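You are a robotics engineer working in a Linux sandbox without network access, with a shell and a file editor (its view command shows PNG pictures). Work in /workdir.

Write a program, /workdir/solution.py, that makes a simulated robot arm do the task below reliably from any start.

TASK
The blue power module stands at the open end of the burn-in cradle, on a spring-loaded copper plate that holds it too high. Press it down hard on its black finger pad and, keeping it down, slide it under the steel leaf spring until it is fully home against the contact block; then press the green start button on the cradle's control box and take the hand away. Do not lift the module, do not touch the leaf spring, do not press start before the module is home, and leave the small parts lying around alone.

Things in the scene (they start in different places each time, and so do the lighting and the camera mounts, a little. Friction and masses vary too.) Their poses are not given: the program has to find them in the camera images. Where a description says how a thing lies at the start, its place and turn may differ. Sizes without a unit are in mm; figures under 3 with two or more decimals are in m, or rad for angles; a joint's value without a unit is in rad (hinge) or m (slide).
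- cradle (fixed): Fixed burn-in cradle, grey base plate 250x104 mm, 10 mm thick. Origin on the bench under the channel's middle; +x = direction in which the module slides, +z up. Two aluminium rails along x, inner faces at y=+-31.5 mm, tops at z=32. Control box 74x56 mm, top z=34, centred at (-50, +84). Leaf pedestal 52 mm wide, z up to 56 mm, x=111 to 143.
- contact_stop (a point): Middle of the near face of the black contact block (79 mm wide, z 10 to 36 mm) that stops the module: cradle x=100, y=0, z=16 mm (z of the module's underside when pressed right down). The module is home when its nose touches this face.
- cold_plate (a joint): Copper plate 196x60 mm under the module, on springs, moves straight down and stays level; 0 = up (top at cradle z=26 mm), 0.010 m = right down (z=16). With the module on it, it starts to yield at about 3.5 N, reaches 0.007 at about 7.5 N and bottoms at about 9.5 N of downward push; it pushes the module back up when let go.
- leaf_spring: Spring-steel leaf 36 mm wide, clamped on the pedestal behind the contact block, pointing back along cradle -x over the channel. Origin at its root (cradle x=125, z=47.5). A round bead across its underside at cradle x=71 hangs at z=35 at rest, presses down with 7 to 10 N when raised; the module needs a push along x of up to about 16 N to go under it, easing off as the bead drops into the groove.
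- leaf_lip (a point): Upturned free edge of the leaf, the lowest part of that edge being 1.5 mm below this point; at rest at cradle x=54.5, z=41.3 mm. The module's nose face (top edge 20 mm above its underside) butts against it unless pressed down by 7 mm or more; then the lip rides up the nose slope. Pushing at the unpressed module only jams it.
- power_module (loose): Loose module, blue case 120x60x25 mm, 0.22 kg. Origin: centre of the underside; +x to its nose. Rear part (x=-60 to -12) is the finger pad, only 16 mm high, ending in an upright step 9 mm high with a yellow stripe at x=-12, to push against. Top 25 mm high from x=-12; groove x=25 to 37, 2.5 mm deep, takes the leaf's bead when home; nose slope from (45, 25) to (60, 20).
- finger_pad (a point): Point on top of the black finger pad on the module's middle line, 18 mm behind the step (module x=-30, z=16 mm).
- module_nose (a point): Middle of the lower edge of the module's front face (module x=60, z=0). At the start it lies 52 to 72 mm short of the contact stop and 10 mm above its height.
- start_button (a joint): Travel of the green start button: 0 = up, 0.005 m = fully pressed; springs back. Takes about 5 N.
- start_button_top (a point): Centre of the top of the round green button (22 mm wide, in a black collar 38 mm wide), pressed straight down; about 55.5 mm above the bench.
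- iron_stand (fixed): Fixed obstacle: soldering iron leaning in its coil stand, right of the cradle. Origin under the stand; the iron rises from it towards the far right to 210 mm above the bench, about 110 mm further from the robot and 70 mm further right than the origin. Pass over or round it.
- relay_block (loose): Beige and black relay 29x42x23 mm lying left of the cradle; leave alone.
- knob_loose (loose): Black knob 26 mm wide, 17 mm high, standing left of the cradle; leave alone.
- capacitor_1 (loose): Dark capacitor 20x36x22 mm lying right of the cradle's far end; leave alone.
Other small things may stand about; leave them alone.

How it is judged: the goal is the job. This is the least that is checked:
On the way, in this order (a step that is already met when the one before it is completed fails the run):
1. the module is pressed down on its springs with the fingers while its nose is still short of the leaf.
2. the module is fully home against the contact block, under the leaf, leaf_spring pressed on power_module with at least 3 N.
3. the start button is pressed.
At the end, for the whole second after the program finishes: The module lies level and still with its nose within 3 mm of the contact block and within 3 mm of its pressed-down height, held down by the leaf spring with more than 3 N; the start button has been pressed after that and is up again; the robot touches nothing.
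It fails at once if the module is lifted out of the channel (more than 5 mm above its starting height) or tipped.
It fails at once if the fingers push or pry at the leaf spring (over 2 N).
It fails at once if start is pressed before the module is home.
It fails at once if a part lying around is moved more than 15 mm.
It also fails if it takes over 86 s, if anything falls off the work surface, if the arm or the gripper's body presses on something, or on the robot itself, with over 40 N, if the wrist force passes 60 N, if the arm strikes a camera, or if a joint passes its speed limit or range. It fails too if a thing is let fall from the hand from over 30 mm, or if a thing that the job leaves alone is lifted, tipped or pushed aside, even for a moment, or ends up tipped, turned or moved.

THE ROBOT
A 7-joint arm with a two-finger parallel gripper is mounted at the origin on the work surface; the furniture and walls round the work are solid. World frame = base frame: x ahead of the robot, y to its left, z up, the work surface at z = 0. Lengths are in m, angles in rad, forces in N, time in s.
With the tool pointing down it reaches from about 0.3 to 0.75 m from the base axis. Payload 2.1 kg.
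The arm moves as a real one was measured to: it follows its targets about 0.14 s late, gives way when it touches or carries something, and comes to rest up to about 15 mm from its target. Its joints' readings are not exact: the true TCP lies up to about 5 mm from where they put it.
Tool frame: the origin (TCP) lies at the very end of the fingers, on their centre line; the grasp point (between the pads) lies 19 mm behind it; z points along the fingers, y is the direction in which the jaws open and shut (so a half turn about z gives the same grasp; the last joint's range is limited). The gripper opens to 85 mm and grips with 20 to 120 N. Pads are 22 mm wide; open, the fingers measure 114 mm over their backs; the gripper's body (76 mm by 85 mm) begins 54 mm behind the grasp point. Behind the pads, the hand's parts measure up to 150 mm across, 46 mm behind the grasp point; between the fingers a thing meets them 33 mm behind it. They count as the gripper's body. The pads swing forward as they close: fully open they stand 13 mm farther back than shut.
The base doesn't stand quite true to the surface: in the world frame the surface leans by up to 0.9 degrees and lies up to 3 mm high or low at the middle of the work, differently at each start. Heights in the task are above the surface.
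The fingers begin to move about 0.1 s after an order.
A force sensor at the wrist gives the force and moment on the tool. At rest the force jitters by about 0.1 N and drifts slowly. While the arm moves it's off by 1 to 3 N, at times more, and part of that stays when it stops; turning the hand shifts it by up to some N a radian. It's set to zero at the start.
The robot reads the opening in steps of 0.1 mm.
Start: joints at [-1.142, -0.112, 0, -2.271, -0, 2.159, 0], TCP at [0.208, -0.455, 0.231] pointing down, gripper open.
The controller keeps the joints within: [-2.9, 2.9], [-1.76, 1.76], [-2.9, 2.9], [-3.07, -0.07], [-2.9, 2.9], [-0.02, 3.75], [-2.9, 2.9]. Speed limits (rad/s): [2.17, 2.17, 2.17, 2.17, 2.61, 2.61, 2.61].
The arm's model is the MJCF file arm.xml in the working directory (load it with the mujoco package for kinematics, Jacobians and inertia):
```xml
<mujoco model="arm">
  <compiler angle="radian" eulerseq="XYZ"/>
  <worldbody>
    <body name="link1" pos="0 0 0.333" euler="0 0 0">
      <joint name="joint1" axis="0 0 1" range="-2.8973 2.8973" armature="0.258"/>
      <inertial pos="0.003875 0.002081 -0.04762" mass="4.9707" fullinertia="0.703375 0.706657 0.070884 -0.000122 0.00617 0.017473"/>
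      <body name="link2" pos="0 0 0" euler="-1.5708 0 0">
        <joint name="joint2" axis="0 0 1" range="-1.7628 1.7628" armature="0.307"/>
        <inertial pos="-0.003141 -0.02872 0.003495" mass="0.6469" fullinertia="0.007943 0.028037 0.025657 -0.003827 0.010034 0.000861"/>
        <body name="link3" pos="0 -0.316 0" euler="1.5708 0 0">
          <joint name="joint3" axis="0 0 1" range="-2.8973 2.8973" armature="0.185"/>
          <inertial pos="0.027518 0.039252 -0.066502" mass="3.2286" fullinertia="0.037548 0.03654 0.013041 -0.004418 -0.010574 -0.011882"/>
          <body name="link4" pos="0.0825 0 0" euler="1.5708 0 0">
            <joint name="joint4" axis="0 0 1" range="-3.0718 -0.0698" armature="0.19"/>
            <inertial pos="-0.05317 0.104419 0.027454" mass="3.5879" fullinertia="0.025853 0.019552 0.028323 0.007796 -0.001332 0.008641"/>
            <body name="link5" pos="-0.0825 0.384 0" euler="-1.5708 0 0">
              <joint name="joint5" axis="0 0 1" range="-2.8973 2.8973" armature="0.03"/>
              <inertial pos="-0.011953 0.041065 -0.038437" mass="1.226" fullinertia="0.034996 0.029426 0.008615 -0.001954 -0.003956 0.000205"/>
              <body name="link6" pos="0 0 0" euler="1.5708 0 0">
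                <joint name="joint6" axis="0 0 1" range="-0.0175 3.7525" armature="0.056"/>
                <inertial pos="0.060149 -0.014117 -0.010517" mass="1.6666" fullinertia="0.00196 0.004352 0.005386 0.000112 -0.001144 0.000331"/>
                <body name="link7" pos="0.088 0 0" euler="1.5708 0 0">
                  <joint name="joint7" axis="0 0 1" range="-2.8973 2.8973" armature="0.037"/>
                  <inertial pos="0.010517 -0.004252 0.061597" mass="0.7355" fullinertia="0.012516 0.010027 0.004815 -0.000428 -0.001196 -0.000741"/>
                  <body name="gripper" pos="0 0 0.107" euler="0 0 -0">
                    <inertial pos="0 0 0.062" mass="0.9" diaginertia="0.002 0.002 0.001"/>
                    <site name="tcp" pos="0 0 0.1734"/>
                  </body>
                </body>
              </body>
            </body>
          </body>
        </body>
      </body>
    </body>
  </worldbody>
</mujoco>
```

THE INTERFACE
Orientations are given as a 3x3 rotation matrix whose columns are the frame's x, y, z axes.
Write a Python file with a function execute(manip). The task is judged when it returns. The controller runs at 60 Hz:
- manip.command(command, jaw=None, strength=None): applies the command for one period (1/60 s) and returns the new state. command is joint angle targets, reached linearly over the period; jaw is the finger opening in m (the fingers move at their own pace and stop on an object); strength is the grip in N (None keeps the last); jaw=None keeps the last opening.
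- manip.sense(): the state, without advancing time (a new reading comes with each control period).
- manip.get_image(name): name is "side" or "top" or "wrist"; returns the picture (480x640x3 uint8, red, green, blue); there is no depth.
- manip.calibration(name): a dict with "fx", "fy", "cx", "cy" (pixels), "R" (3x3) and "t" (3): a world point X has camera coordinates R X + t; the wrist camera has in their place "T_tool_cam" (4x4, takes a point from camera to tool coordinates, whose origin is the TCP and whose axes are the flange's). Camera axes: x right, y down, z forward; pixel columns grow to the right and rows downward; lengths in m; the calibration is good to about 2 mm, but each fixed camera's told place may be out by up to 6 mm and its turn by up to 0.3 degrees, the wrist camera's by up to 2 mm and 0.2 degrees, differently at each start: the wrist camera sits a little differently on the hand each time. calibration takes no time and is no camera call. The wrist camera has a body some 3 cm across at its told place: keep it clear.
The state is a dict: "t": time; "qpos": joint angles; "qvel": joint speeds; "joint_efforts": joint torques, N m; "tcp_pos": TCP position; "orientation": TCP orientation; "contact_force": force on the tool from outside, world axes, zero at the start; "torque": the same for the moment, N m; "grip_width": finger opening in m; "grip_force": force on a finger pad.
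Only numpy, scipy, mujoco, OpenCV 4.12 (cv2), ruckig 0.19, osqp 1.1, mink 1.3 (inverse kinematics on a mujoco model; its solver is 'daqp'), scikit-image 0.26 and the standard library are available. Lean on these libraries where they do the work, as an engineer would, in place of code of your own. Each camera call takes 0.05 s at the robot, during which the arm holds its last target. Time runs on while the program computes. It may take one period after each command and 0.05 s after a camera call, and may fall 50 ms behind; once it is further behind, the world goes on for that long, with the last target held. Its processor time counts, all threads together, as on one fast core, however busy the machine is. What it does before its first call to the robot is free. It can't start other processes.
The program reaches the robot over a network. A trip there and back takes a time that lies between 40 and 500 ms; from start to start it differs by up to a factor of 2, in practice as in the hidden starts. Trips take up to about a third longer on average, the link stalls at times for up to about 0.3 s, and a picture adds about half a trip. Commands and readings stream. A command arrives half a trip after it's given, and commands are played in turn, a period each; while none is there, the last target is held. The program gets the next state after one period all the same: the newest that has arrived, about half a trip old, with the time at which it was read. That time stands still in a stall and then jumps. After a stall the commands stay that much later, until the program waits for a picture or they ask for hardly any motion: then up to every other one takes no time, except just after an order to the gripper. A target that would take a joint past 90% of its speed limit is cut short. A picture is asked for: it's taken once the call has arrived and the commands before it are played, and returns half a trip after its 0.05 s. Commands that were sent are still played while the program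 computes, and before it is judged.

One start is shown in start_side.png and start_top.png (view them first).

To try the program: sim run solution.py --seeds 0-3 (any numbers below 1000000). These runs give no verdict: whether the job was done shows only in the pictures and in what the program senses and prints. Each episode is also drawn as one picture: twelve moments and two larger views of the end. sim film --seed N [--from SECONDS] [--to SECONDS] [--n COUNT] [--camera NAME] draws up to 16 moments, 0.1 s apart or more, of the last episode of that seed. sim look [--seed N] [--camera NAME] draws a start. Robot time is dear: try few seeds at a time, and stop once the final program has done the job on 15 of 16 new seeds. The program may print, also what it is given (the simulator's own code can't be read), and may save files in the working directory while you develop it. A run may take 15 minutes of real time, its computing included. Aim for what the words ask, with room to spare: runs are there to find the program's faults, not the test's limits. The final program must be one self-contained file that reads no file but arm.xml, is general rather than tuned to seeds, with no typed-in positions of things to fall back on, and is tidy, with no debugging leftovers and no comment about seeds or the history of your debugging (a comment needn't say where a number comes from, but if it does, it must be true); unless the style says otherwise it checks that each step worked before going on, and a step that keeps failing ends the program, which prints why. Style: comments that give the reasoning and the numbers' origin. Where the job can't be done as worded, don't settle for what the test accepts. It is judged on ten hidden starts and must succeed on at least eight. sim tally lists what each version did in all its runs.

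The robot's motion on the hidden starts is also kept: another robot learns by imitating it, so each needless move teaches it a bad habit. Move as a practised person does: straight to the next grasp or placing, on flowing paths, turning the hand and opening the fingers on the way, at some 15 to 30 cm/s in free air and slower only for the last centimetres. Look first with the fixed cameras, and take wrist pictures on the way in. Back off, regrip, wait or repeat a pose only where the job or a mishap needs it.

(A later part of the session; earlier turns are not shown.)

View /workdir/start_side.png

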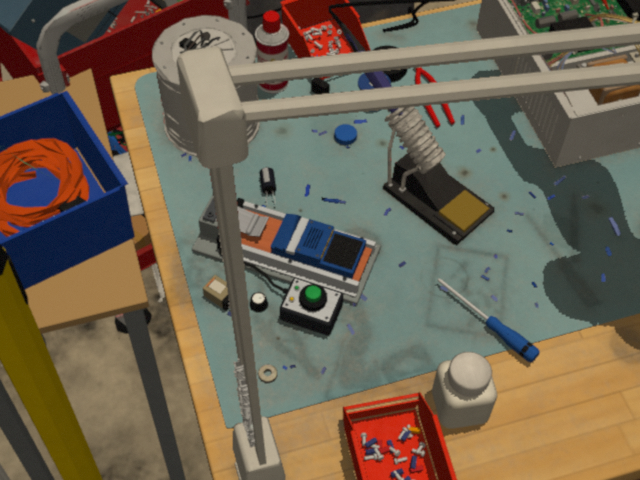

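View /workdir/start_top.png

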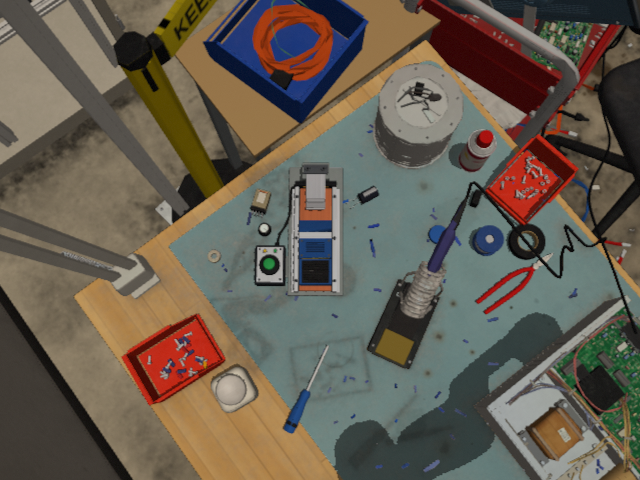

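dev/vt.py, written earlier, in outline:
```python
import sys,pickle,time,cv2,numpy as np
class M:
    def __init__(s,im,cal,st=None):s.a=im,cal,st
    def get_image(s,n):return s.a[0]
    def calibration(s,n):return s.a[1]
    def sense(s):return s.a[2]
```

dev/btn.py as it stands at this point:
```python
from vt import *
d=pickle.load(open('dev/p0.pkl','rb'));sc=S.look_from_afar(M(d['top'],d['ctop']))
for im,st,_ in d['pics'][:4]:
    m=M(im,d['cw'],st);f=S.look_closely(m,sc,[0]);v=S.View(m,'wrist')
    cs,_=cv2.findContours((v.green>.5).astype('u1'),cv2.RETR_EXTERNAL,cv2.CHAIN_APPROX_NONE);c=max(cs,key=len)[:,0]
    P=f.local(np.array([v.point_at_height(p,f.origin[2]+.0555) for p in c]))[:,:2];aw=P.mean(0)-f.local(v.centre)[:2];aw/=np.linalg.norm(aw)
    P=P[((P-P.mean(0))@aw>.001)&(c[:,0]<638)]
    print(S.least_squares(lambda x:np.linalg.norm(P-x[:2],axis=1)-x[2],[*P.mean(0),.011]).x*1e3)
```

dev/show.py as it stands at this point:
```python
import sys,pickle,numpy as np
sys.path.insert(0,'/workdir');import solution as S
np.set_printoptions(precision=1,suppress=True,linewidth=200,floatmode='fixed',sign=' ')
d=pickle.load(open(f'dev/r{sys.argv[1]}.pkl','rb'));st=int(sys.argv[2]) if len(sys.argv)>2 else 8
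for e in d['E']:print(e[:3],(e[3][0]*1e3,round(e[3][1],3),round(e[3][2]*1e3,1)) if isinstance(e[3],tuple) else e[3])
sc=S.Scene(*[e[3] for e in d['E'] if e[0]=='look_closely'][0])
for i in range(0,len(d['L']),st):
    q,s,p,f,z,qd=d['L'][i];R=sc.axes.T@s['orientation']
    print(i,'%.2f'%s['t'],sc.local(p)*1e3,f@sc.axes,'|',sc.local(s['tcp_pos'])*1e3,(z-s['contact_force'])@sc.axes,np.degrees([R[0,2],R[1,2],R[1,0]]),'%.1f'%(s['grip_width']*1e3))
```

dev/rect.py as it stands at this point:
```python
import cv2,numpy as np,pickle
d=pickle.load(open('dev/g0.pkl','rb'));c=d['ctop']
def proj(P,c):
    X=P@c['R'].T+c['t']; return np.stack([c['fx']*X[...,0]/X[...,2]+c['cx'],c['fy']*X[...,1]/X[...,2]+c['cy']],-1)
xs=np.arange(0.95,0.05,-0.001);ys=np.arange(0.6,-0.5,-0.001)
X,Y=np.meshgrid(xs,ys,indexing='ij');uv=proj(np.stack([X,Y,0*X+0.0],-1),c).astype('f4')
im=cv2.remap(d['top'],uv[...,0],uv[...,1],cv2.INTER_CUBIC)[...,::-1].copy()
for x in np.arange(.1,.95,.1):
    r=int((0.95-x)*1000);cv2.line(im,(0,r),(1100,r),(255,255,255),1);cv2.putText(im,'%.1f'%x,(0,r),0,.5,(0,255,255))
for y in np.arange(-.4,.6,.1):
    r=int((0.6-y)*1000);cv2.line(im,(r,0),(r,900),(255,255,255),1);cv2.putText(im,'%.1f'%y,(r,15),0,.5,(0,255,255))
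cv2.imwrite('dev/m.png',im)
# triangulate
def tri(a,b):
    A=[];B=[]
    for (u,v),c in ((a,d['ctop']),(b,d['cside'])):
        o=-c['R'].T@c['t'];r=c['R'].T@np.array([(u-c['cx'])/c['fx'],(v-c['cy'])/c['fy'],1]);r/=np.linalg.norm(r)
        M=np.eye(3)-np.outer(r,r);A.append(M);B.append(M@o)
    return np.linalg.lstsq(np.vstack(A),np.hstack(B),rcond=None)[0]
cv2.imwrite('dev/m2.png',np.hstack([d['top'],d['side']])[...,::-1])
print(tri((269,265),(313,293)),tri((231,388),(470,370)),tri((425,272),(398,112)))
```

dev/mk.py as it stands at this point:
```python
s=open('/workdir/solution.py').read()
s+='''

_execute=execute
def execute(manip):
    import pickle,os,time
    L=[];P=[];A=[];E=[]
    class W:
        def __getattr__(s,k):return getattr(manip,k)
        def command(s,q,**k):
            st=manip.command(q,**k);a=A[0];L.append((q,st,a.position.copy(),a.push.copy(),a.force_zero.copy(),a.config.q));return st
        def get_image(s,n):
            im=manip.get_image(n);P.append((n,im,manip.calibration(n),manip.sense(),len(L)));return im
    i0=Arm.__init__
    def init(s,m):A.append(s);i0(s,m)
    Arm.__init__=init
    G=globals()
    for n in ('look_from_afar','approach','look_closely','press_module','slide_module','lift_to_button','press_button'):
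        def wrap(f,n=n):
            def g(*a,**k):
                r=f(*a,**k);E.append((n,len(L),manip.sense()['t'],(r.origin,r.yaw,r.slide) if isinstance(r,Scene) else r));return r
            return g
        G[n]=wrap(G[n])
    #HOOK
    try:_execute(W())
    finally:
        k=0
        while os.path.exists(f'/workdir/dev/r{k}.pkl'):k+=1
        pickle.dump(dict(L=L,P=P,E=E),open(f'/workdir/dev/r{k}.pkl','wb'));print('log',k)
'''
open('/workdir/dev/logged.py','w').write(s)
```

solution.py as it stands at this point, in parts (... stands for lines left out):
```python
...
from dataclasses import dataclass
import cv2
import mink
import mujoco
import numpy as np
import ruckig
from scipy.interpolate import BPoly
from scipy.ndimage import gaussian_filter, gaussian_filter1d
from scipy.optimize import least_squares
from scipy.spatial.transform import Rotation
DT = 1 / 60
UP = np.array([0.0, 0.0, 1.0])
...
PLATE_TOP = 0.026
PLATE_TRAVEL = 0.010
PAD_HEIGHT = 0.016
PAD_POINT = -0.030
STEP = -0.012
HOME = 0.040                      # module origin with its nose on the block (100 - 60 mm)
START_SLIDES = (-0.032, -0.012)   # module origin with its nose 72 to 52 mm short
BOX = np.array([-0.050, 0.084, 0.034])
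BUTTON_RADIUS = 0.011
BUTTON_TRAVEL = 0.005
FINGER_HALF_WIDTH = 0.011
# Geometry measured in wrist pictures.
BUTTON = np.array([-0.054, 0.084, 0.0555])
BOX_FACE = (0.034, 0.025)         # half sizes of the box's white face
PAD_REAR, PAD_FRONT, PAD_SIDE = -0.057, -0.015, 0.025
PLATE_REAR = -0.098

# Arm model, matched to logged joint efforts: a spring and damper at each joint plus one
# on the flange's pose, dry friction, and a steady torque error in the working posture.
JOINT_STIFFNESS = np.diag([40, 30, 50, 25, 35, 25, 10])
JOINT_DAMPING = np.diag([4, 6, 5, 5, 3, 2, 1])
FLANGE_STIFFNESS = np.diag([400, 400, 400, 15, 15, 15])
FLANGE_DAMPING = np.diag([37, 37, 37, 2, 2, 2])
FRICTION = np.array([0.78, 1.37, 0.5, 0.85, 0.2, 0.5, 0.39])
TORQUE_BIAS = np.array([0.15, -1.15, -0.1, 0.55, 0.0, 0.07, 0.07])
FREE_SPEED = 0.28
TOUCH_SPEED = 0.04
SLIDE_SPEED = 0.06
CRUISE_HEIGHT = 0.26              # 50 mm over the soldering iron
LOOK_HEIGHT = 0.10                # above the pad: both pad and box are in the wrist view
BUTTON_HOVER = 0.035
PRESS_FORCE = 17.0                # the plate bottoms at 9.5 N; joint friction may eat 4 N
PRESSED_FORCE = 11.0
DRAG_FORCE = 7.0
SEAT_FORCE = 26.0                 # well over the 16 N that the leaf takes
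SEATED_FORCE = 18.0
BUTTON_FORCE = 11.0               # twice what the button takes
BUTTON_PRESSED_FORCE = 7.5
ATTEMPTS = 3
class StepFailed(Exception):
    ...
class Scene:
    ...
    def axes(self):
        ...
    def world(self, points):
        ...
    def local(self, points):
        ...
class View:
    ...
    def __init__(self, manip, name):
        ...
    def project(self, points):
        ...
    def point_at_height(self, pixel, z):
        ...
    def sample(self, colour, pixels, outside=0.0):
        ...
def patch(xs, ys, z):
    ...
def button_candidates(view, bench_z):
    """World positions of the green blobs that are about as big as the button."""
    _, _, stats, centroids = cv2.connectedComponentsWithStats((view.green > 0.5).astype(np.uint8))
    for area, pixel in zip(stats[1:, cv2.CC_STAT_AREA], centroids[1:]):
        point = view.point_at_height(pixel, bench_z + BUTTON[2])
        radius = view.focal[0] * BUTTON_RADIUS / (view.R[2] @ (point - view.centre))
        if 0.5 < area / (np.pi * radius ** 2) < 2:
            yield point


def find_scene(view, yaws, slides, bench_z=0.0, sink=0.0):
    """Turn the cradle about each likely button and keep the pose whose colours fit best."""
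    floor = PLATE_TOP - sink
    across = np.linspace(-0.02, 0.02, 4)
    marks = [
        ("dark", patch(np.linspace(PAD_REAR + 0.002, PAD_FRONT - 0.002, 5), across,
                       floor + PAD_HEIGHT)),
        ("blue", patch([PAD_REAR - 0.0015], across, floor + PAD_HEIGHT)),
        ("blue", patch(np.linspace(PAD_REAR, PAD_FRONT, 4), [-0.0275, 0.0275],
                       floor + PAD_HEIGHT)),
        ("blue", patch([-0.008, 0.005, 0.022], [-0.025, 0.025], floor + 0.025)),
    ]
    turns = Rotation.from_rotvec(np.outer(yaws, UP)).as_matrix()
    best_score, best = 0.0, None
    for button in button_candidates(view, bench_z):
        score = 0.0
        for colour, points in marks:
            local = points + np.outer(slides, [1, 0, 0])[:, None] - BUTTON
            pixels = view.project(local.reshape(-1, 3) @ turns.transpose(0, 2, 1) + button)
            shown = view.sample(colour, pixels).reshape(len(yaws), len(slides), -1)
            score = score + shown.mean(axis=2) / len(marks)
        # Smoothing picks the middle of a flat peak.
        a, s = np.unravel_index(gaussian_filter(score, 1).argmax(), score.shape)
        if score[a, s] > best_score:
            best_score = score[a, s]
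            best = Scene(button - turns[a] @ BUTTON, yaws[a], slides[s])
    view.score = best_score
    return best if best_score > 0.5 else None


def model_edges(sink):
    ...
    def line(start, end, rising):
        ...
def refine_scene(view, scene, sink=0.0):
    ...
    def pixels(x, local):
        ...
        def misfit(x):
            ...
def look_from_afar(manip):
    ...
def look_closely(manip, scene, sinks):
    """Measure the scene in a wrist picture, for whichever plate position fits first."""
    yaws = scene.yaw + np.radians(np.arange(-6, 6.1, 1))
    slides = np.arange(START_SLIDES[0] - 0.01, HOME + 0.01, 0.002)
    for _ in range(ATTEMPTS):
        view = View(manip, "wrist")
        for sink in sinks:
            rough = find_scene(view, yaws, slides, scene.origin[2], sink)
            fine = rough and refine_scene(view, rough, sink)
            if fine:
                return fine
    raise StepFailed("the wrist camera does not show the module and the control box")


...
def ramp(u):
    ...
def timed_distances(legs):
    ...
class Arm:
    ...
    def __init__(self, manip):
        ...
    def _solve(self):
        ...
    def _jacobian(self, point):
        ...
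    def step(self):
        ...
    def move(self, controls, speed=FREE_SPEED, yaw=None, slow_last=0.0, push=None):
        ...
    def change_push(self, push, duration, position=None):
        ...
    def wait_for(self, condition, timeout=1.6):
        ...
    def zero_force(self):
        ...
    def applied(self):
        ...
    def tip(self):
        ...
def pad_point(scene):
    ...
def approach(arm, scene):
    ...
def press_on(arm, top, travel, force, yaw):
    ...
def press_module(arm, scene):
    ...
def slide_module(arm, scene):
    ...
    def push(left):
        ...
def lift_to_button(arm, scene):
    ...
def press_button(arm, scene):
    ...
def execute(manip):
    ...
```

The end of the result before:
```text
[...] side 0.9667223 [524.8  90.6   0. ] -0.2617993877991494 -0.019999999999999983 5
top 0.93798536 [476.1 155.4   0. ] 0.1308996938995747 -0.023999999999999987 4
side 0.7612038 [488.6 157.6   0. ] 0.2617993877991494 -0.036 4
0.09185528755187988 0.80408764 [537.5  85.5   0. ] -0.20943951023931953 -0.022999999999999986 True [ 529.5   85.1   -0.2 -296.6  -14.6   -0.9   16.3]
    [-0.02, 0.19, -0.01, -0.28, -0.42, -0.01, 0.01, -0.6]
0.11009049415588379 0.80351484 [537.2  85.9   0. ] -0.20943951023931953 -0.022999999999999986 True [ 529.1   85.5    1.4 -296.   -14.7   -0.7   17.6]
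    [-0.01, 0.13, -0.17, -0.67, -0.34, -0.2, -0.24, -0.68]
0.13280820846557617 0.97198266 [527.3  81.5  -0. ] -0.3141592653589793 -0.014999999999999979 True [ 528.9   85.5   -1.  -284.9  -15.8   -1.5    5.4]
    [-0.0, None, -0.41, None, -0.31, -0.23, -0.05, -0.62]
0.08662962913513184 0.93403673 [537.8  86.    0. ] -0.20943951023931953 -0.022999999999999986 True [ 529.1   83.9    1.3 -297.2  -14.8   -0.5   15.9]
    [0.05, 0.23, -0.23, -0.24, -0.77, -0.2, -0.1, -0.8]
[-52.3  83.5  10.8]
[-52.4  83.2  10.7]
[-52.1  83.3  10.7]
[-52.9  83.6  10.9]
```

```bash
cd /workdir; python - <<'E'
s=open('solution.py').read()
s=s.replace("BUTTON = np.array([-0.054, 0.084, 0.0555])","BUTTON = np.array([-0.052, 0.084, 0.0555])")
s=s.replace('''        point = view.point_at_height(pixel, bench_z + BUTTON[2])
''','''        # The blob includes the button's side, so its middle is about 4 mm below the top.
        point = view.point_at_height(pixel, bench_z + BUTTON[2] - 0.004) + 0.004 * UP
''')
s=s.replace("patch([-0.008, 0.005, 0.022], [-0.025, 0.025], floor + 0.025)","patch([-0.008, 0.005, 0.022, 0.041, 0.054], [-0.027, 0.027], floor + 0.025)")
s=s.replace("    yaws = scene.yaw + np.radians(np.arange(-6, 6.1, 1))\n","")
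s=s.replace("find_scene(view, yaws, slides, scene.origin[2], sink)","find_scene(view, [scene.yaw], slides, scene.origin[2], sink)")
open('solution.py','w').write(s)
E
cat > dev/tops.py <<'E'
from vt import *
g=pickle.load(open('dev/g0.pkl','rb'))
for k in range(3,15):
    v=S.View(M(cv2.imread(f'pics/look_{k}.png')[...,::-1],g['ctop']),'top');t=time.time();s=S.find_scene(v,np.radians(np.arange(-180,180,2)),np.arange(-.036,-.007,.002));print(round(time.time()-t,3),v.score,s.origin*1e3,np.degrees(s.yaw),s.slide)
E
python dev/tops.py; python dev/btn.py; python dev/mk.py; sim run dev/logged.py --seeds 0; python dev/show.py 0
```

```text
0.08 0.9065769 [554.8 120.    0. ] -12.000000000000002 -0.021999999999999985
0.086 0.98195195 [525.8 123.4   0. ] 0.0 -0.029999999999999992
0.095 0.96318114 [492.4 103.8   0. ] -12.000000000000002 -0.01799999999999998
0.124 0.8838113 [541.7 131.3   0. ] -6.000000000000001 -0.031999999999999994
0.091 0.8289665 [498.1 135.8   0. ] -6.000000000000001 -0.013999999999999978
0.104 0.971581 [527.6 163.5   0. ] -10.0 -0.02599999999999999
0.073 0.93633634 [476.7 161.4   0. ] 12.000000000000002 -0.01599999999999998
0.108 0.9332935 [523.9 159.5   0. ] 2.0 -0.019999999999999983
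0.066 0.8960757 [508.2 191.    0. ] -6.000000000000001 -0.021999999999999985
0.092 0.9714116 [494.3 156.3   0. ] -18.0 -0.02799999999999999
0.12 0.954185 [508.6 201.6   0. ] -14.0 -0.023999999999999987
0.053 0.9116023 [573.1  84.1   0. ] -10.0 -0.029999999999999992
[-52.3  83.5  10.8]
[-52.4  83.2  10.7]
[-52.1  83.3  10.7]
[-52.9  83.6  10.9]
seed 0: ran (14.27 s)
  peaks (forces smoothed over 0.04 s; joint_speed as a share of its limit): {'wrist_N': 44.96, 'joint_speed': 0.33}
  printed:
    True True
    Scene(origin=array([0.52909225, 0.08388279, 0.00108042]), yaw=np.float64(-0.2981888651246857), slide=np.float64(0.041867160777992206))
    True
    log 0
seed 0 drawn, picture: /workdir/pics/film_4_0.png
1 run
('look_from_afar', 0, 0.5333) (array([ 530.2,   81.6,    0.0]), np.float64(-0.279), np.float64(-18.0))
('approach', 178, 3.4417) None
('look_closely', 178, 4.225) (array([529.5,  85.2,  -0.1]), np.float64(-0.295), np.float64(-14.8))
('press_module', 288, 6.1417) True
('slide_module', 397, 7.8667) True
('lift_to_button', 479, 9.3167) None
('look_closely', 479, 10.2167) (array([ 529.1,   83.9,    1.1]), np.float64(-0.298), np.float64(41.9))
('press_button', 609, 12.35) True
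0 0.55 [-150.9 -610.1  231.0] [ 0.0  0.0  0.0] | [-150.9 -610.1  231.0] [-0.0  0.2  0.1] [ -0.0   0.0 -42.9] 85.4
8 0.66 [-150.4 -607.3  231.3] [ 0.0  0.0  0.0] | [-150.9 -610.1  231.0] [ 0.1  0.0 -0.0] [ -0.0   0.0 -42.9] 85.4
16 0.79 [-148.0 -593.0  232.6] [ 0.0  0.0  0.0] | [-150.9 -610.1  231.0] [-0.0 -0.1  0.0] [ -0.0   0.0 -42.9] 85.4
24 0.90 [-143.1 -565.0  235.2] [ 0.0  0.0  0.0] | [-150.9 -610.1  231.0] [-0.0  0.0 -0.1] [ -0.0   0.0 -42.9] 85.4
32 1.02 [-136.9 -529.0  238.2] [ 0.0  0.0  0.0] | [-150.9 -610.1  231.0] [-0.3 -0.2  0.2] [ -0.0   0.0 -42.9] 85.4
40 1.16 [-130.6 -492.3  241.1] [ 0.0  0.0  0.0] | [-150.9 -609.8  230.8] [ 0.0  0.9 -0.0] [ -0.0   0.1 -42.9] 83.0
48 1.32 [-124.3 -455.6  243.7] [ 0.0  0.0  0.0] | [-148.6 -597.9  229.3] [ 1.2  1.5  0.7] [ -0.2   0.3 -42.8] 60.3
56 1.49 [-117.9 -418.9  246.1] [ 0.0  0.0  0.0] | [-141.6 -565.1  231.8] [ 0.0  0.1 -0.0] [ -0.2   0.2 -42.4] 34.8
64 1.60 [-111.6 -382.1  248.2] [ 0.0  0.0  0.0] | [-135.9 -535.5  235.1] [ 0.4 -1.1 -0.5] [ -0.2   0.2 -41.7] 17.5
72 1.72 [-105.3 -345.4  250.0] [ 0.0  0.0  0.0] | [-130.3 -503.2  238.7] [ 0.2 -1.7  0.1] [ -0.2   0.1 -40.5] 0.6
80 1.91 [ -98.9 -308.6  251.6] [ 0.0  0.0  0.0] | [-121.9 -450.8  243.0] [-0.1  0.6 -0.3] [ -0.1   0.1 -37.8] 0.0
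88 2.03 [ -92.6 -271.9  252.7] [ 0.0  0.0  0.0] | [-116.6 -417.6  245.3] [-0.2 -0.7 -0.3] [ -0.1   0.0 -35.7] 0.0
96 2.17 [ -86.2 -235.1  253.3] [ 0.0  0.0  0.0] | [-110.8 -382.3  247.3] [ 2.0  0.7  0.7] [ -0.1   0.0 -32.9] 0.0
104 2.23 [ -79.9 -198.3  253.2] [ 0.0  0.0  0.0] | [-108.1 -366.6  248.2] [ 2.1  1.1 -0.6] [ -0.1   0.0 -31.6] 0.0
112 2.36 [ -73.5 -161.5  252.2] [ 0.0  0.0  0.0] | [-101.8 -330.0  249.9] [ 2.4  0.3  0.4] [ -0.1  -0.0 -28.3] 0.0
120 2.46 [ -67.2 -124.8  249.6] [ 0.0  0.0  0.0] | [ -97.0 -302.5  250.9] [ 2.3  0.6  0.6] [ -0.1  -0.0 -25.7] 0.0
128 2.59 [-60.9 -88.4 244.4] [ 0.0  0.0  0.0] | [ -90.7 -265.8  251.9] [ 3.2  1.5 -0.2] [  0.0  -0.0 -22.0] 0.0
136 2.83 [-54.8 -53.1 234.0] [ 0.0  0.0  0.0] | [ -80.0 -201.8  252.9] [ 3.3  0.5 -0.3] [  0.0  -0.0 -15.5] 0.0
144 2.96 [-49.7 -23.1 213.0] [ 0.0  0.0  0.0] | [ -73.5 -165.2  251.9] [ 3.4  1.4 -0.9] [  0.1  -0.0 -11.8] 0.0
152 3.10 [-47.0  -7.7 181.1] [ 0.0  0.0  0.0] | [ -66.6 -126.4  249.2] [ 2.6 -0.1 -0.9] [ 0.1 -0.0 -8.2] 0.0
160 3.20 [-46.4  -4.3 155.4] [ 0.0  0.0  0.0] | [-61.7 -99.1 245.6] [ 3.6  2.7 -0.2] [ 0.1  0.0 -6.0] 0.0
168 3.32 [-46.4  -4.0 143.7] [ 0.0  0.0  0.0] | [-56.1 -67.7 238.5] [ 1.5  3.5 -0.5] [ 0.0  0.0 -3.6] 0.0
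176 3.42 [-46.4  -4.0 142.1] [ 0.0  0.0  0.0] | [-51.3 -40.3 226.5] [ 4.2  1.7 -2.3] [ 0.0 -0.0 -1.8] 0.0
184 4.34 [-46.3  -3.8 140.8] [ 0.0  0.0  0.0] | [-45.6  -4.5 141.0] [-0.0 -0.2 -0.1] [-0.1 -0.1  0.8] 0.0
192 4.47 [-45.9  -2.8 129.8] [ 0.0  0.0  0.0] | [-45.6  -4.5 141.0] [ 0.0 -0.3  0.0] [-0.1 -0.1  0.8] 0.0
200 4.60 [-45.3  -1.2 106.0] [ 0.0  0.0  0.0] | [-45.6  -4.5 141.0] [-0.1 -0.4 -0.1] [-0.1 -0.1  0.8] 0.0
208 4.79 [-44.9  -0.3  78.4] [ 0.0  0.0  0.0] | [-45.6  -4.5 141.0] [-0.0 -0.1 -0.1] [-0.1 -0.1  0.8] 0.0
216 4.97 [-44.8  -0.1  58.8] [ 0.0  0.0  0.0] | [-45.6  -4.5 141.0] [-0.1 -0.2 -0.2] [-0.1 -0.1  0.8] 0.0
224 5.10 [-44.8  -0.0  50.7] [ 0.0  0.0  0.0] | [-45.1  -4.3 138.0] [ 0.6  0.1 -0.9] [-0.1 -0.0  0.8] 0.0
232 5.21 [-44.8  -0.0  45.3] [ 0.0  0.0  0.0] | [-44.8  -3.5 125.4] [-0.7  1.0 -1.0] [-0.1 -0.0  0.8] 0.0
240 5.27 [-44.8  -0.0  40.0] [ 0.0  0.0 -1.8] | [-44.7  -2.9 114.8] [-1.3  1.1 -1.0] [-0.1 -0.0  0.7] 0.0
248 5.40 [-44.8  -0.0  34.7] [  0.0   0.0 -14.0] | [-44.5  -1.5  86.0] [ 1.1 -0.9  1.6] [-0.1 -0.1  0.4] 0.0
256 5.59 [-44.8  -0.0  32.0] [  0.0   0.0 -17.0] | [-43.8  -1.0  55.5] [ 0.8 -0.4  0.7] [-0.1 -0.1  0.1] 0.0
264 5.76 [-44.8   0.0  32.0] [  0.0   0.0 -17.0] | [-43.4  -0.8  48.3] [-0.4  0.1 -0.5] [-0.1 -0.0  0.1] 0.0
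272 5.85 [-44.8   0.0  32.0] [  0.0   0.0 -17.0] | [-43.3  -0.7  45.6] [ 1.4  0.1 -4.1] [-0.0 -0.0  0.1] -0.0
280 5.98 [-44.8   0.0  32.0] [  0.0   0.0 -17.0] | [-43.3  -0.7  43.7] [ 1.7 -0.0 -6.4] [-0.0 -0.0  0.1] -0.0
288 6.16 [-44.8   0.0  32.0] [  0.0   0.0 -17.0] | [-43.5  -0.7  35.3] [ 19.2   5.0 -73.2] [-0.0  0.0  0.1] 0.0
296 6.21 [-42.1   0.0  32.0] [  1.3   0.0 -17.0] | [-43.4  -0.5  36.3] [  0.3   0.8 -12.1] [-0.0  0.0  0.1] -0.0
304 6.33 [-34.4  -0.0  32.0] [  7.0   0.0 -17.0] | [-43.5  -0.5  36.0] [  1.9   0.9 -21.5] [-0.0  0.0  0.1] -0.0
312 6.55 [-26.4  -0.0  32.0] [  7.0   0.0 -17.0] | [-43.5  -0.5  36.0] [  1.8   0.9 -21.3] [-0.0  0.0  0.1] -0.0
320 6.61 [-18.4   0.0  32.0] [  7.7   0.0 -17.0] | [-43.5  -0.5  36.0] [  1.8   0.7 -21.1] [-0.0  0.0  0.1] -0.0
328 6.74 [-10.4   0.0  32.0] [ 11.5   0.0 -17.0] | [-43.5  -0.5  36.0] [  2.1   0.9 -21.2] [-0.0  0.0  0.1] -0.0
336 6.92 [-2.4  0.0 32.0] [ 17.0  -0.0 -17.0] | [-40.8  -0.0  36.2] [  7.3   0.6 -18.4] [-0.4 -0.2  0.1] -0.0
344 7.07 [  5.6   0.0  32.0] [ 22.3   0.0 -17.0] | [-27.8   0.3  36.2] [  6.4   0.6 -19.5] [ 0.1  0.1  0.0] -0.0
352 7.20 [ 13.5   0.0  32.0] [ 25.6  -0.0 -17.0] | [-18.8   0.1  36.2] [  9.0   0.1 -19.7] [ 0.1  0.1  0.0] -0.0
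360 7.33 [ 17.0   0.0  32.0] [ 26.0   0.0 -17.0] | [-17.5   0.2  36.3] [ 14.1   0.5 -21.1] [-0.5 -0.2  0.1] -0.0
368 7.41 [ 17.0   0.0  32.0] [ 26.0   0.0 -17.0] | [-14.6   0.1  36.4] [ 21.9  -1.1 -27.3] [-0.6 -0.3  0.1] -0.0
376 7.50 [ 17.0   0.0  32.0] [ 26.0   0.0 -17.0] | [-10.4   0.2  36.5] [ 18.0   0.6 -17.8] [-0.6 -0.3  0.1] -0.0
384 7.75 [ 17.0   0.0  32.0] [ 26.0   0.0 -17.0] | [16.6 -0.3 36.8] [23.9 -0.2 -5.9] [ 0.3  0.2 -0.1] -0.0
392 7.81 [ 17.0   0.0  32.0] [ 26.0   0.0 -17.0] | [16.5 -0.4 36.8] [ 26.3   0.6 -15.1] [-0.2 -0.0 -0.1] 0.0
400 7.93 [16.9 -0.1 32.6] [ 22.7   0.0 -15.9] | [16.5 -0.4 36.7] [ 28.1   0.2 -21.0] [-0.4 -0.1 -0.1] 0.0
408 8.13 [16.6 -0.3 35.5] [  6.7  -0.0 -10.7] | [16.5 -0.4 36.7] [ 28.1   0.5 -21.0] [-0.4 -0.1 -0.1] 0.0
416 8.21 [16.5 -0.4 36.7] [ 0.0  0.0 -8.5] | [16.5 -0.4 36.7] [ 28.2   0.5 -21.4] [-0.4 -0.1 -0.1] 0.0
424 8.28 [16.0 -0.4 40.5] [ 0.0  0.0  0.0] | [16.5 -0.4 36.7] [ 28.3   0.5 -21.2] [-0.4 -0.1 -0.1] 0.0
432 8.53 [ 14.0   0.8  56.7] [ 0.0  0.0  0.0] | [16.5 -0.4 36.7] [ 28.3   0.4 -21.3] [-0.4 -0.1 -0.1] 0.0
440 8.70 [  4.6  12.4  82.2] [ 0.0  0.0  0.0] | [15.7 -0.6 36.5] [ 11.9  -1.5 -12.2] [-0.4 -0.1 -0.0] -0.0
448 8.82 [-15.8  38.7  97.3] [ 0.0  0.0  0.0] | [15.2 -0.6 36.3] [  3.4  -0.6 -10.9] [-0.5 -0.1 -0.0] -0.0
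456 8.87 [-36.4  64.6  99.5] [ 0.0  0.0  0.0] | [15.2 -0.6 36.3] [  3.2  -0.6 -11.2] [-0.5 -0.1 -0.0] -0.0
464 9.00 [-49.0  80.2  95.4] [ 0.0  0.0  0.0] | [15.1 -0.6 37.9] [ 0.0  0.2  1.2] [-0.4 -0.1 -0.0] 0.0
472 9.22 [-52.0  84.0  90.8] [ 0.0  0.0  0.0] | [ 12.0   5.4  70.7] [-1.4  3.4  1.1] [-0.1  0.1 -0.1] 0.0
480 10.22 [-52.0  84.0  90.5] [ 0.0  0.0  0.0] | [-50.8  83.0  89.0] [ 0.0  0.0  0.0] [-0.1  0.0 -0.2] 0.0
488 10.32 [-51.9  83.7  86.7] [ 0.0  0.0  0.0] | [-50.8  83.0  89.0] [-0.1 -0.2 -0.3] [-0.1  0.0 -0.2] 0.0
496 10.49 [-51.8  83.1  75.5] [ 0.0  0.0  0.0] | [-50.8  83.0  89.0] [-0.2  0.1  0.1] [-0.1  0.0 -0.2] 0.0
504 10.62 [-51.8  82.9  66.4] [ 0.0  0.0  0.0] | [-50.8  83.0  89.0] [-0.1 -0.2 -0.2] [-0.1  0.0 -0.2] 0.0
512 10.73 [-51.8  82.8  61.0] [ 0.0  0.0  0.0] | [-50.8  83.0  89.0] [-0.2 -0.0  0.2] [-0.1  0.0 -0.2] 0.0
520 10.90 [-51.8  82.8  55.7] [ 0.0  0.0 -1.2] | [-50.7  83.0  84.4] [-0.9  0.0 -0.8] [-0.1  0.0 -0.2] 0.0
528 11.02 [-51.8  82.8  51.8] [  0.0   0.0 -11.0] | [-51.1  82.7  74.0] [-0.6  0.2  0.0] [-0.1  0.0 -0.2] 0.0
536 11.07 [-51.8  82.8  51.7] [  0.0   0.0 -11.0] | [-51.1  82.7  69.1] [ 0.0 -0.1  1.5] [-0.1  0.0 -0.2] 0.0
544 11.21 [-51.8  82.8  51.7] [  0.0   0.0 -11.0] | [-50.9  82.8  63.6] [ 0.3 -0.5  0.6] [-0.1  0.0 -0.2] 0.0
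552 11.44 [-51.8  82.8  51.7] [  0.0   0.0 -11.0] | [-50.6  83.0  57.9] [ 1.3  0.3 -2.7] [-0.1  0.0 -0.2] -0.0
560 11.57 [-51.8  82.8  51.8] [  0.0   0.0 -11.0] | [-50.7  82.9  55.5] [  3.6   1.3 -12.5] [-0.1  0.0 -0.2] 0.0
568 11.68 [-51.8  82.8  56.8] [ 0.0  0.0  0.0] | [-50.8  82.9  55.5] [  2.0   0.5 -13.6] [-0.1  0.0 -0.2] 0.0
576 11.81 [-51.8  82.8  74.8] [ 0.0  0.0  0.0] | [-50.8  82.9  55.5] [  1.9   0.1 -13.7] [-0.1  0.0 -0.2] 0.0
584 11.98 [-51.8  82.8 101.2] [ 0.0  0.0  0.0] | [-50.8  82.9  55.5] [  1.8   0.0 -13.8] [-0.1  0.0 -0.2] 0.0
592 12.11 [-51.8  82.8 124.6] [ 0.0  0.0  0.0] | [-50.8  82.9  55.5] [  1.7   0.1 -13.7] [-0.1  0.0 -0.2] 0.0
600 12.22 [-51.8  82.8 135.4] [ 0.0  0.0  0.0] | [-50.8  82.9  55.8] [-0.6 -1.4 -4.3] [-0.1  0.0 -0.2] 0.0
608 12.35 [-51.8  82.8 136.7] [ 0.0  0.0  0.0] | [-50.6  83.0  64.9] [-0.6 -1.0  2.1] [-0.0  0.1 -0.2] 0.0
```

View /workdir/pics/film_4_0.png

```bash
cd /workdir; python dev/show.py 0 1 | awk '($1>=268&&$1<=296)||($1>=350&&$1<=392)' | cut -d'|' -f1,2 | sed 's/\[[^|]*|//'
cat > dev/v2.py <<'E'
from vt import *
out=[]
for k in sys.argv[1:]:
  d=pickle.load(open(f'dev/r{k}.pkl','rb'));sc=S.Scene(*d['E'][0][3])
  for j,(n,im,c,st,i) in enumerate(d['P'][1:3]):
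    v=S.View(M(im,c,st),n)
    for sink in ([0],[.007,.010])[j]:
        r=S.find_scene(v,[sc.yaw],np.arange(-.042,.05,.002),sc.origin[2],sink);f=S.refine_scene(v,r,sink)
        print(k,sink,'%.2f'%v.score,v.dbg[0]*1e3,'%.2f'%v.dbg[3].mean(),[round(float(np.median(m[k])),2) if k.any() else None for m,k in zip(v.dbg[4].reshape(-1,16),v.dbg[5].reshape(-1,16))])
    sc=f;out.append(draw(im,v))
cv2.imwrite('dev/m.png',np.vstack([np.hstack(out[i:i+2]) for i in range(0,len(out),2)]))
E
python dev/v2.py 0
```

View /workdir/dev/m.png

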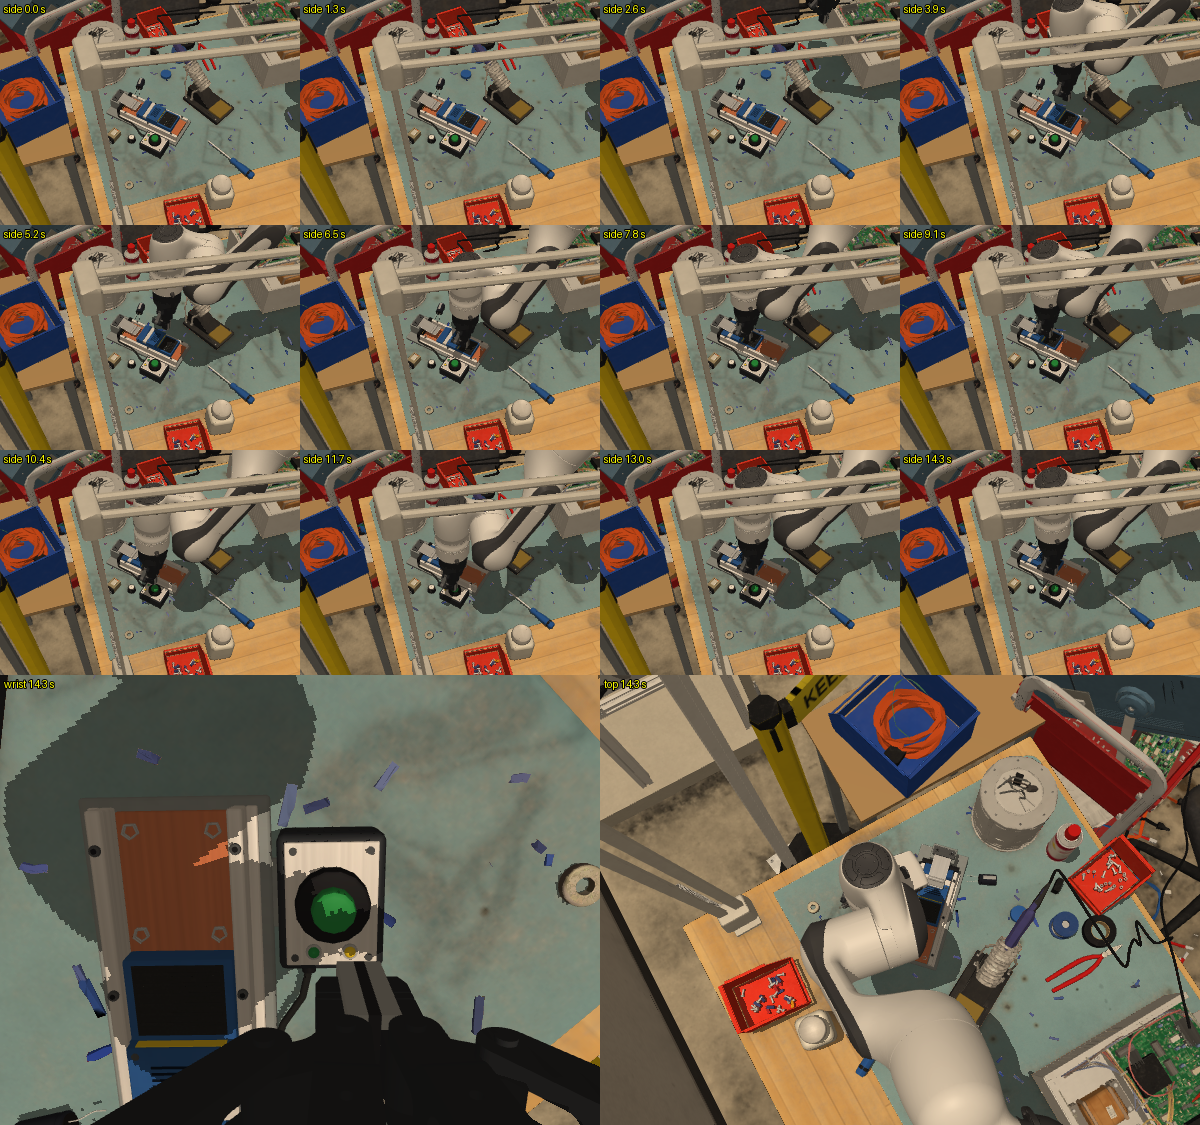

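```text
268 5.81  [-43.3  -0.7  46.7] [-0.4 -0.3 -0.4] [-0.0 -0.0  0.1] 0.0
269 5.81  [-43.3  -0.7  46.7] [-0.4 -0.3 -0.4] [-0.0 -0.0  0.1] 0.0
270 5.82  [-43.3  -0.7  46.4] [ 0.9  0.2 -4.7] [-0.0 -0.0  0.1] 0.0
271 5.83  [-43.2  -0.7  46.0] [ 1.2  0.2 -4.2] [-0.0 -0.0  0.1] -0.0
272 5.85  [-43.3  -0.7  45.6] [ 1.4  0.1 -4.1] [-0.0 -0.0  0.1] -0.0
273 5.87  [-43.3  -0.7  45.2] [ 1.4  0.1 -4.7] [-0.0 -0.0  0.1] -0.0
274 5.88  [-43.3  -0.7  44.9] [ 1.6  0.2 -5.2] [-0.0 -0.0  0.1] -0.0
275 5.90  [-43.3  -0.7  44.7] [ 1.8  0.3 -5.2] [-0.0 -0.0  0.1] -0.0
276 5.92  [-43.3  -0.7  44.5] [ 1.7 -0.1 -5.3] [-0.0 -0.0  0.1] -0.0
277 5.93  [-43.2  -0.7  44.3] [ 1.7 -0.3 -5.4] [-0.0 -0.0  0.1] -0.0
278 5.95  [-43.2  -0.7  44.1] [ 1.5  0.1 -5.6] [-0.0 -0.0  0.1] -0.0
279 5.97  [-43.2  -0.7  44.0] [ 1.5  0.2 -6.3] [-0.0  0.0  0.1] -0.0
280 5.98  [-43.3  -0.7  43.7] [ 1.7 -0.0 -6.4] [-0.0 -0.0  0.1] -0.0
281 6.00  [-43.3  -0.7  43.4] [ 1.1 -0.5 -6.9] [-0.0 -0.0  0.1] -0.0
282 6.06  [-43.4  -0.8  41.6] [ 0.3 -1.2 -8.4] [-0.1 -0.0  0.1] -0.0
283 6.08  [-43.5  -0.8  40.8] [ 0.3 -1.8 -9.2] [-0.1 -0.0  0.1] -0.0
284 6.09  [-43.5  -0.8  39.8] [-0.4 -2.1 -9.6] [-0.1 -0.0  0.1] -0.0
285 6.11  [-43.6  -0.8  38.7] [ -0.6  -2.0 -10.4] [-0.1 -0.0  0.1] -0.0
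286 6.12  [-43.6  -0.8  37.5] [ -0.6  -2.1 -10.8] [-0.1 -0.0  0.1] -0.0
287 6.14  [-43.6  -0.8  36.3] [ -0.5  -2.0 -11.4] [-0.1 -0.0  0.1] -0.0
288 6.16  [-43.5  -0.7  35.3] [ 19.2   5.0 -73.2] [-0.0  0.0  0.1] 0.0
289 6.17  [-43.4  -0.5  35.8] [  9.7   6.4 -37.3] [-0.0  0.0  0.1] 0.0
290 6.19  [-43.4  -0.4  36.3] [  1.0   2.0 -12.7] [-0.0  0.0  0.1] 0.0
291 6.21  [-43.4  -0.5  36.3] [  0.3   0.8 -12.1] [-0.0  0.0  0.1] -0.0
292 6.21  [-43.4  -0.5  36.3] [  0.3   0.8 -12.1] [-0.0  0.0  0.1] -0.0
293 6.21  [-43.4  -0.5  36.3] [  0.3   0.8 -12.1] [-0.0  0.0  0.1] -0.0
294 6.21  [-43.4  -0.5  36.3] [  0.3   0.8 -12.1] [-0.0  0.0  0.1] -0.0
295 6.21  [-43.4  -0.5  36.3] [  0.3   0.8 -12.1] [-0.0  0.0  0.1] -0.0
296 6.21  [-43.4  -0.5  36.3] [  0.3   0.8 -12.1] [-0.0  0.0  0.1] -0.0
350 7.17  [-19.9   0.1  36.2] [ 11.4  -1.3 -25.9] [ 0.2  0.1 -0.0] -0.0
351 7.18  [-19.3   0.1  36.2] [  8.5  -0.3 -18.2] [ 0.2  0.1 -0.0] -0.0
352 7.20  [-18.8   0.1  36.2] [  9.0   0.1 -19.7] [ 0.1  0.1  0.0] -0.0
353 7.21  [-18.5   0.1  36.2] [ 10.8   0.2 -23.0] [ 0.1  0.1  0.0] -0.0
354 7.22  [-18.1   0.1  36.2] [ 14.6  -0.3 -26.9] [-0.0  0.0  0.0] -0.0
355 7.24  [-18.1   0.1  36.2] [ 12.5  -0.5 -21.7] [-0.1 -0.0  0.0] -0.0
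356 7.26  [-18.0   0.1  36.3] [ 12.3   0.3 -19.1] [-0.2 -0.1  0.1] -0.0
357 7.28  [-17.9   0.1  36.3] [ 14.2   0.7 -23.8] [-0.3 -0.1  0.1] -0.0
358 7.29  [-17.8   0.2  36.3] [ 14.3   0.9 -22.1] [-0.4 -0.2  0.1] -0.0
359 7.31  [-17.7   0.2  36.3] [ 13.2   0.9 -19.5] [-0.5 -0.2  0.1] -0.0
360 7.33  [-17.5   0.2  36.3] [ 14.1   0.5 -21.1] [-0.5 -0.2  0.1] -0.0
361 7.34  [-17.1   0.2  36.3] [ 14.1   1.1 -21.2] [-0.6 -0.3  0.1] -0.0
362 7.36  [-16.6   0.2  36.4] [ 14.2   0.9 -20.8] [-0.6 -0.3  0.1] -0.0
363 7.38  [-16.1   0.2  36.4] [ 14.6   0.5 -20.8] [-0.6 -0.3  0.1] -0.0
364 7.39  [-15.4   0.2  36.4] [ 10.4   0.9 -17.3] [-0.6 -0.3  0.1] -0.0
365 7.41  [-14.6   0.1  36.4] [ 21.9  -1.1 -27.3] [-0.6 -0.3  0.1] -0.0
366 7.41  [-14.6   0.1  36.4] [ 21.9  -1.1 -27.3] [-0.6 -0.3  0.1] -0.0
367 7.41  [-14.6   0.1  36.4] [ 21.9  -1.1 -27.3] [-0.6 -0.3  0.1] -0.0
368 7.41  [-14.6   0.1  36.4] [ 21.9  -1.1 -27.3] [-0.6 -0.3  0.1] -0.0
369 7.41  [-14.6   0.1  36.4] [ 21.9  -1.1 -27.3] [-0.6 -0.3  0.1] -0.0
370 7.41  [-14.6   0.1  36.4] [ 21.9  -1.1 -27.3] [-0.6 -0.3  0.1] -0.0
371 7.42  [-14.4   0.1  36.3] [ 20.4  -0.9 -27.8] [-0.6 -0.3  0.1] -0.0
372 7.43  [-13.8   0.2  36.5] [ 16.6  -0.1 -17.3] [-0.6 -0.3  0.1] -0.0
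373 7.45  [-13.1   0.2  36.5] [ 17.1   0.6 -17.9] [-0.6 -0.3  0.1] -0.0
374 7.47  [-12.3   0.2  36.4] [ 19.7   0.8 -23.5] [-0.6 -0.3  0.1] -0.0
375 7.48  [-11.4   0.2  36.5] [ 18.2   0.7 -19.6] [-0.6 -0.3  0.1] -0.0
376 7.50  [-10.4   0.2  36.5] [ 18.0   0.6 -17.8] [-0.6 -0.3  0.1] -0.0
377 7.52  [-9.2  0.2 36.5] [ 18.9   0.5 -20.1] [-0.5 -0.2  0.1] -0.0
378 7.53  [-7.9  0.2 36.5] [ 19.4   0.2 -19.7] [-0.5 -0.2  0.1] -0.0
379 7.55  [-6.5  0.2 36.5] [ 18.5   0.1 -18.2] [-0.4 -0.2  0.1] -0.0
380 7.57  [-5.1  0.2 36.5] [ 19.5   0.0 -18.5] [-0.3 -0.1  0.1] -0.0
381 7.58  [-3.6  0.2 36.5] [ 19.2   0.2 -18.3] [-0.3 -0.1  0.1] -0.0
382 7.60  [-2.0  0.2 36.5] [ 20.1   0.3 -17.9] [-0.2 -0.1  0.1] -0.0
383 7.73  [16.9 -0.5 36.3] [ 52.6  -6.0 -68.7] [ 0.6  0.3 -0.2] 0.0
384 7.75  [16.6 -0.3 36.8] [23.9 -0.2 -5.9] [ 0.3  0.2 -0.1] -0.0
385 7.77  [16.4 -0.4 36.9] [22.8 -0.8 -6.1] [ 0.1  0.1 -0.1] -0.0
386 7.78  [16.6 -0.4 36.6] [ 35.3  -0.8 -35.3] [-0.1  0.1 -0.1] 0.0
387 7.80  [16.6 -0.4 36.7] [ 30.0   1.1 -23.2] [-0.2  0.0 -0.1] 0.0
388 7.81  [16.5 -0.4 36.8] [ 26.3   0.6 -15.1] [-0.2 -0.0 -0.1] 0.0
389 7.81  [16.5 -0.4 36.8] [ 26.3   0.6 -15.1] [-0.2 -0.0 -0.1] 0.0
390 7.81  [16.5 -0.4 36.8] [ 26.3   0.6 -15.1] [-0.2 -0.0 -0.1] 0.0
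391 7.81  [16.5 -0.4 36.8] [ 26.3   0.6 -15.1] [-0.2 -0.0 -0.1] 0.0
392 7.81  [16.5 -0.4 36.8] [ 26.3   0.6 -15.1] [-0.2 -0.0 -0.1] 0.0
0 0 0.78 [ 529.5   85.2   -0.1 -294.8  -14.8   -0.9   14.6] 0.97 [0.03, 0.21, 0.01, -0.15, -0.4, -0.0, -0.01, -0.62]
0 0.007 0.70 [ 529.1   83.8   -0.3 -300.2   41.5    0.5   11.2] 0.81 [-0.03, 0.61, 0.08, -0.34, -0.59, 0.1, 1.47, -0.62]
0 0.01 0.67 [ 529.1   83.9    1.4 -297.4   42.2   -0.2    6. ] 0.80 [-0.02, 0.35, -0.15, -0.23, -0.78, -0.47, 0.04, -1.13]
```

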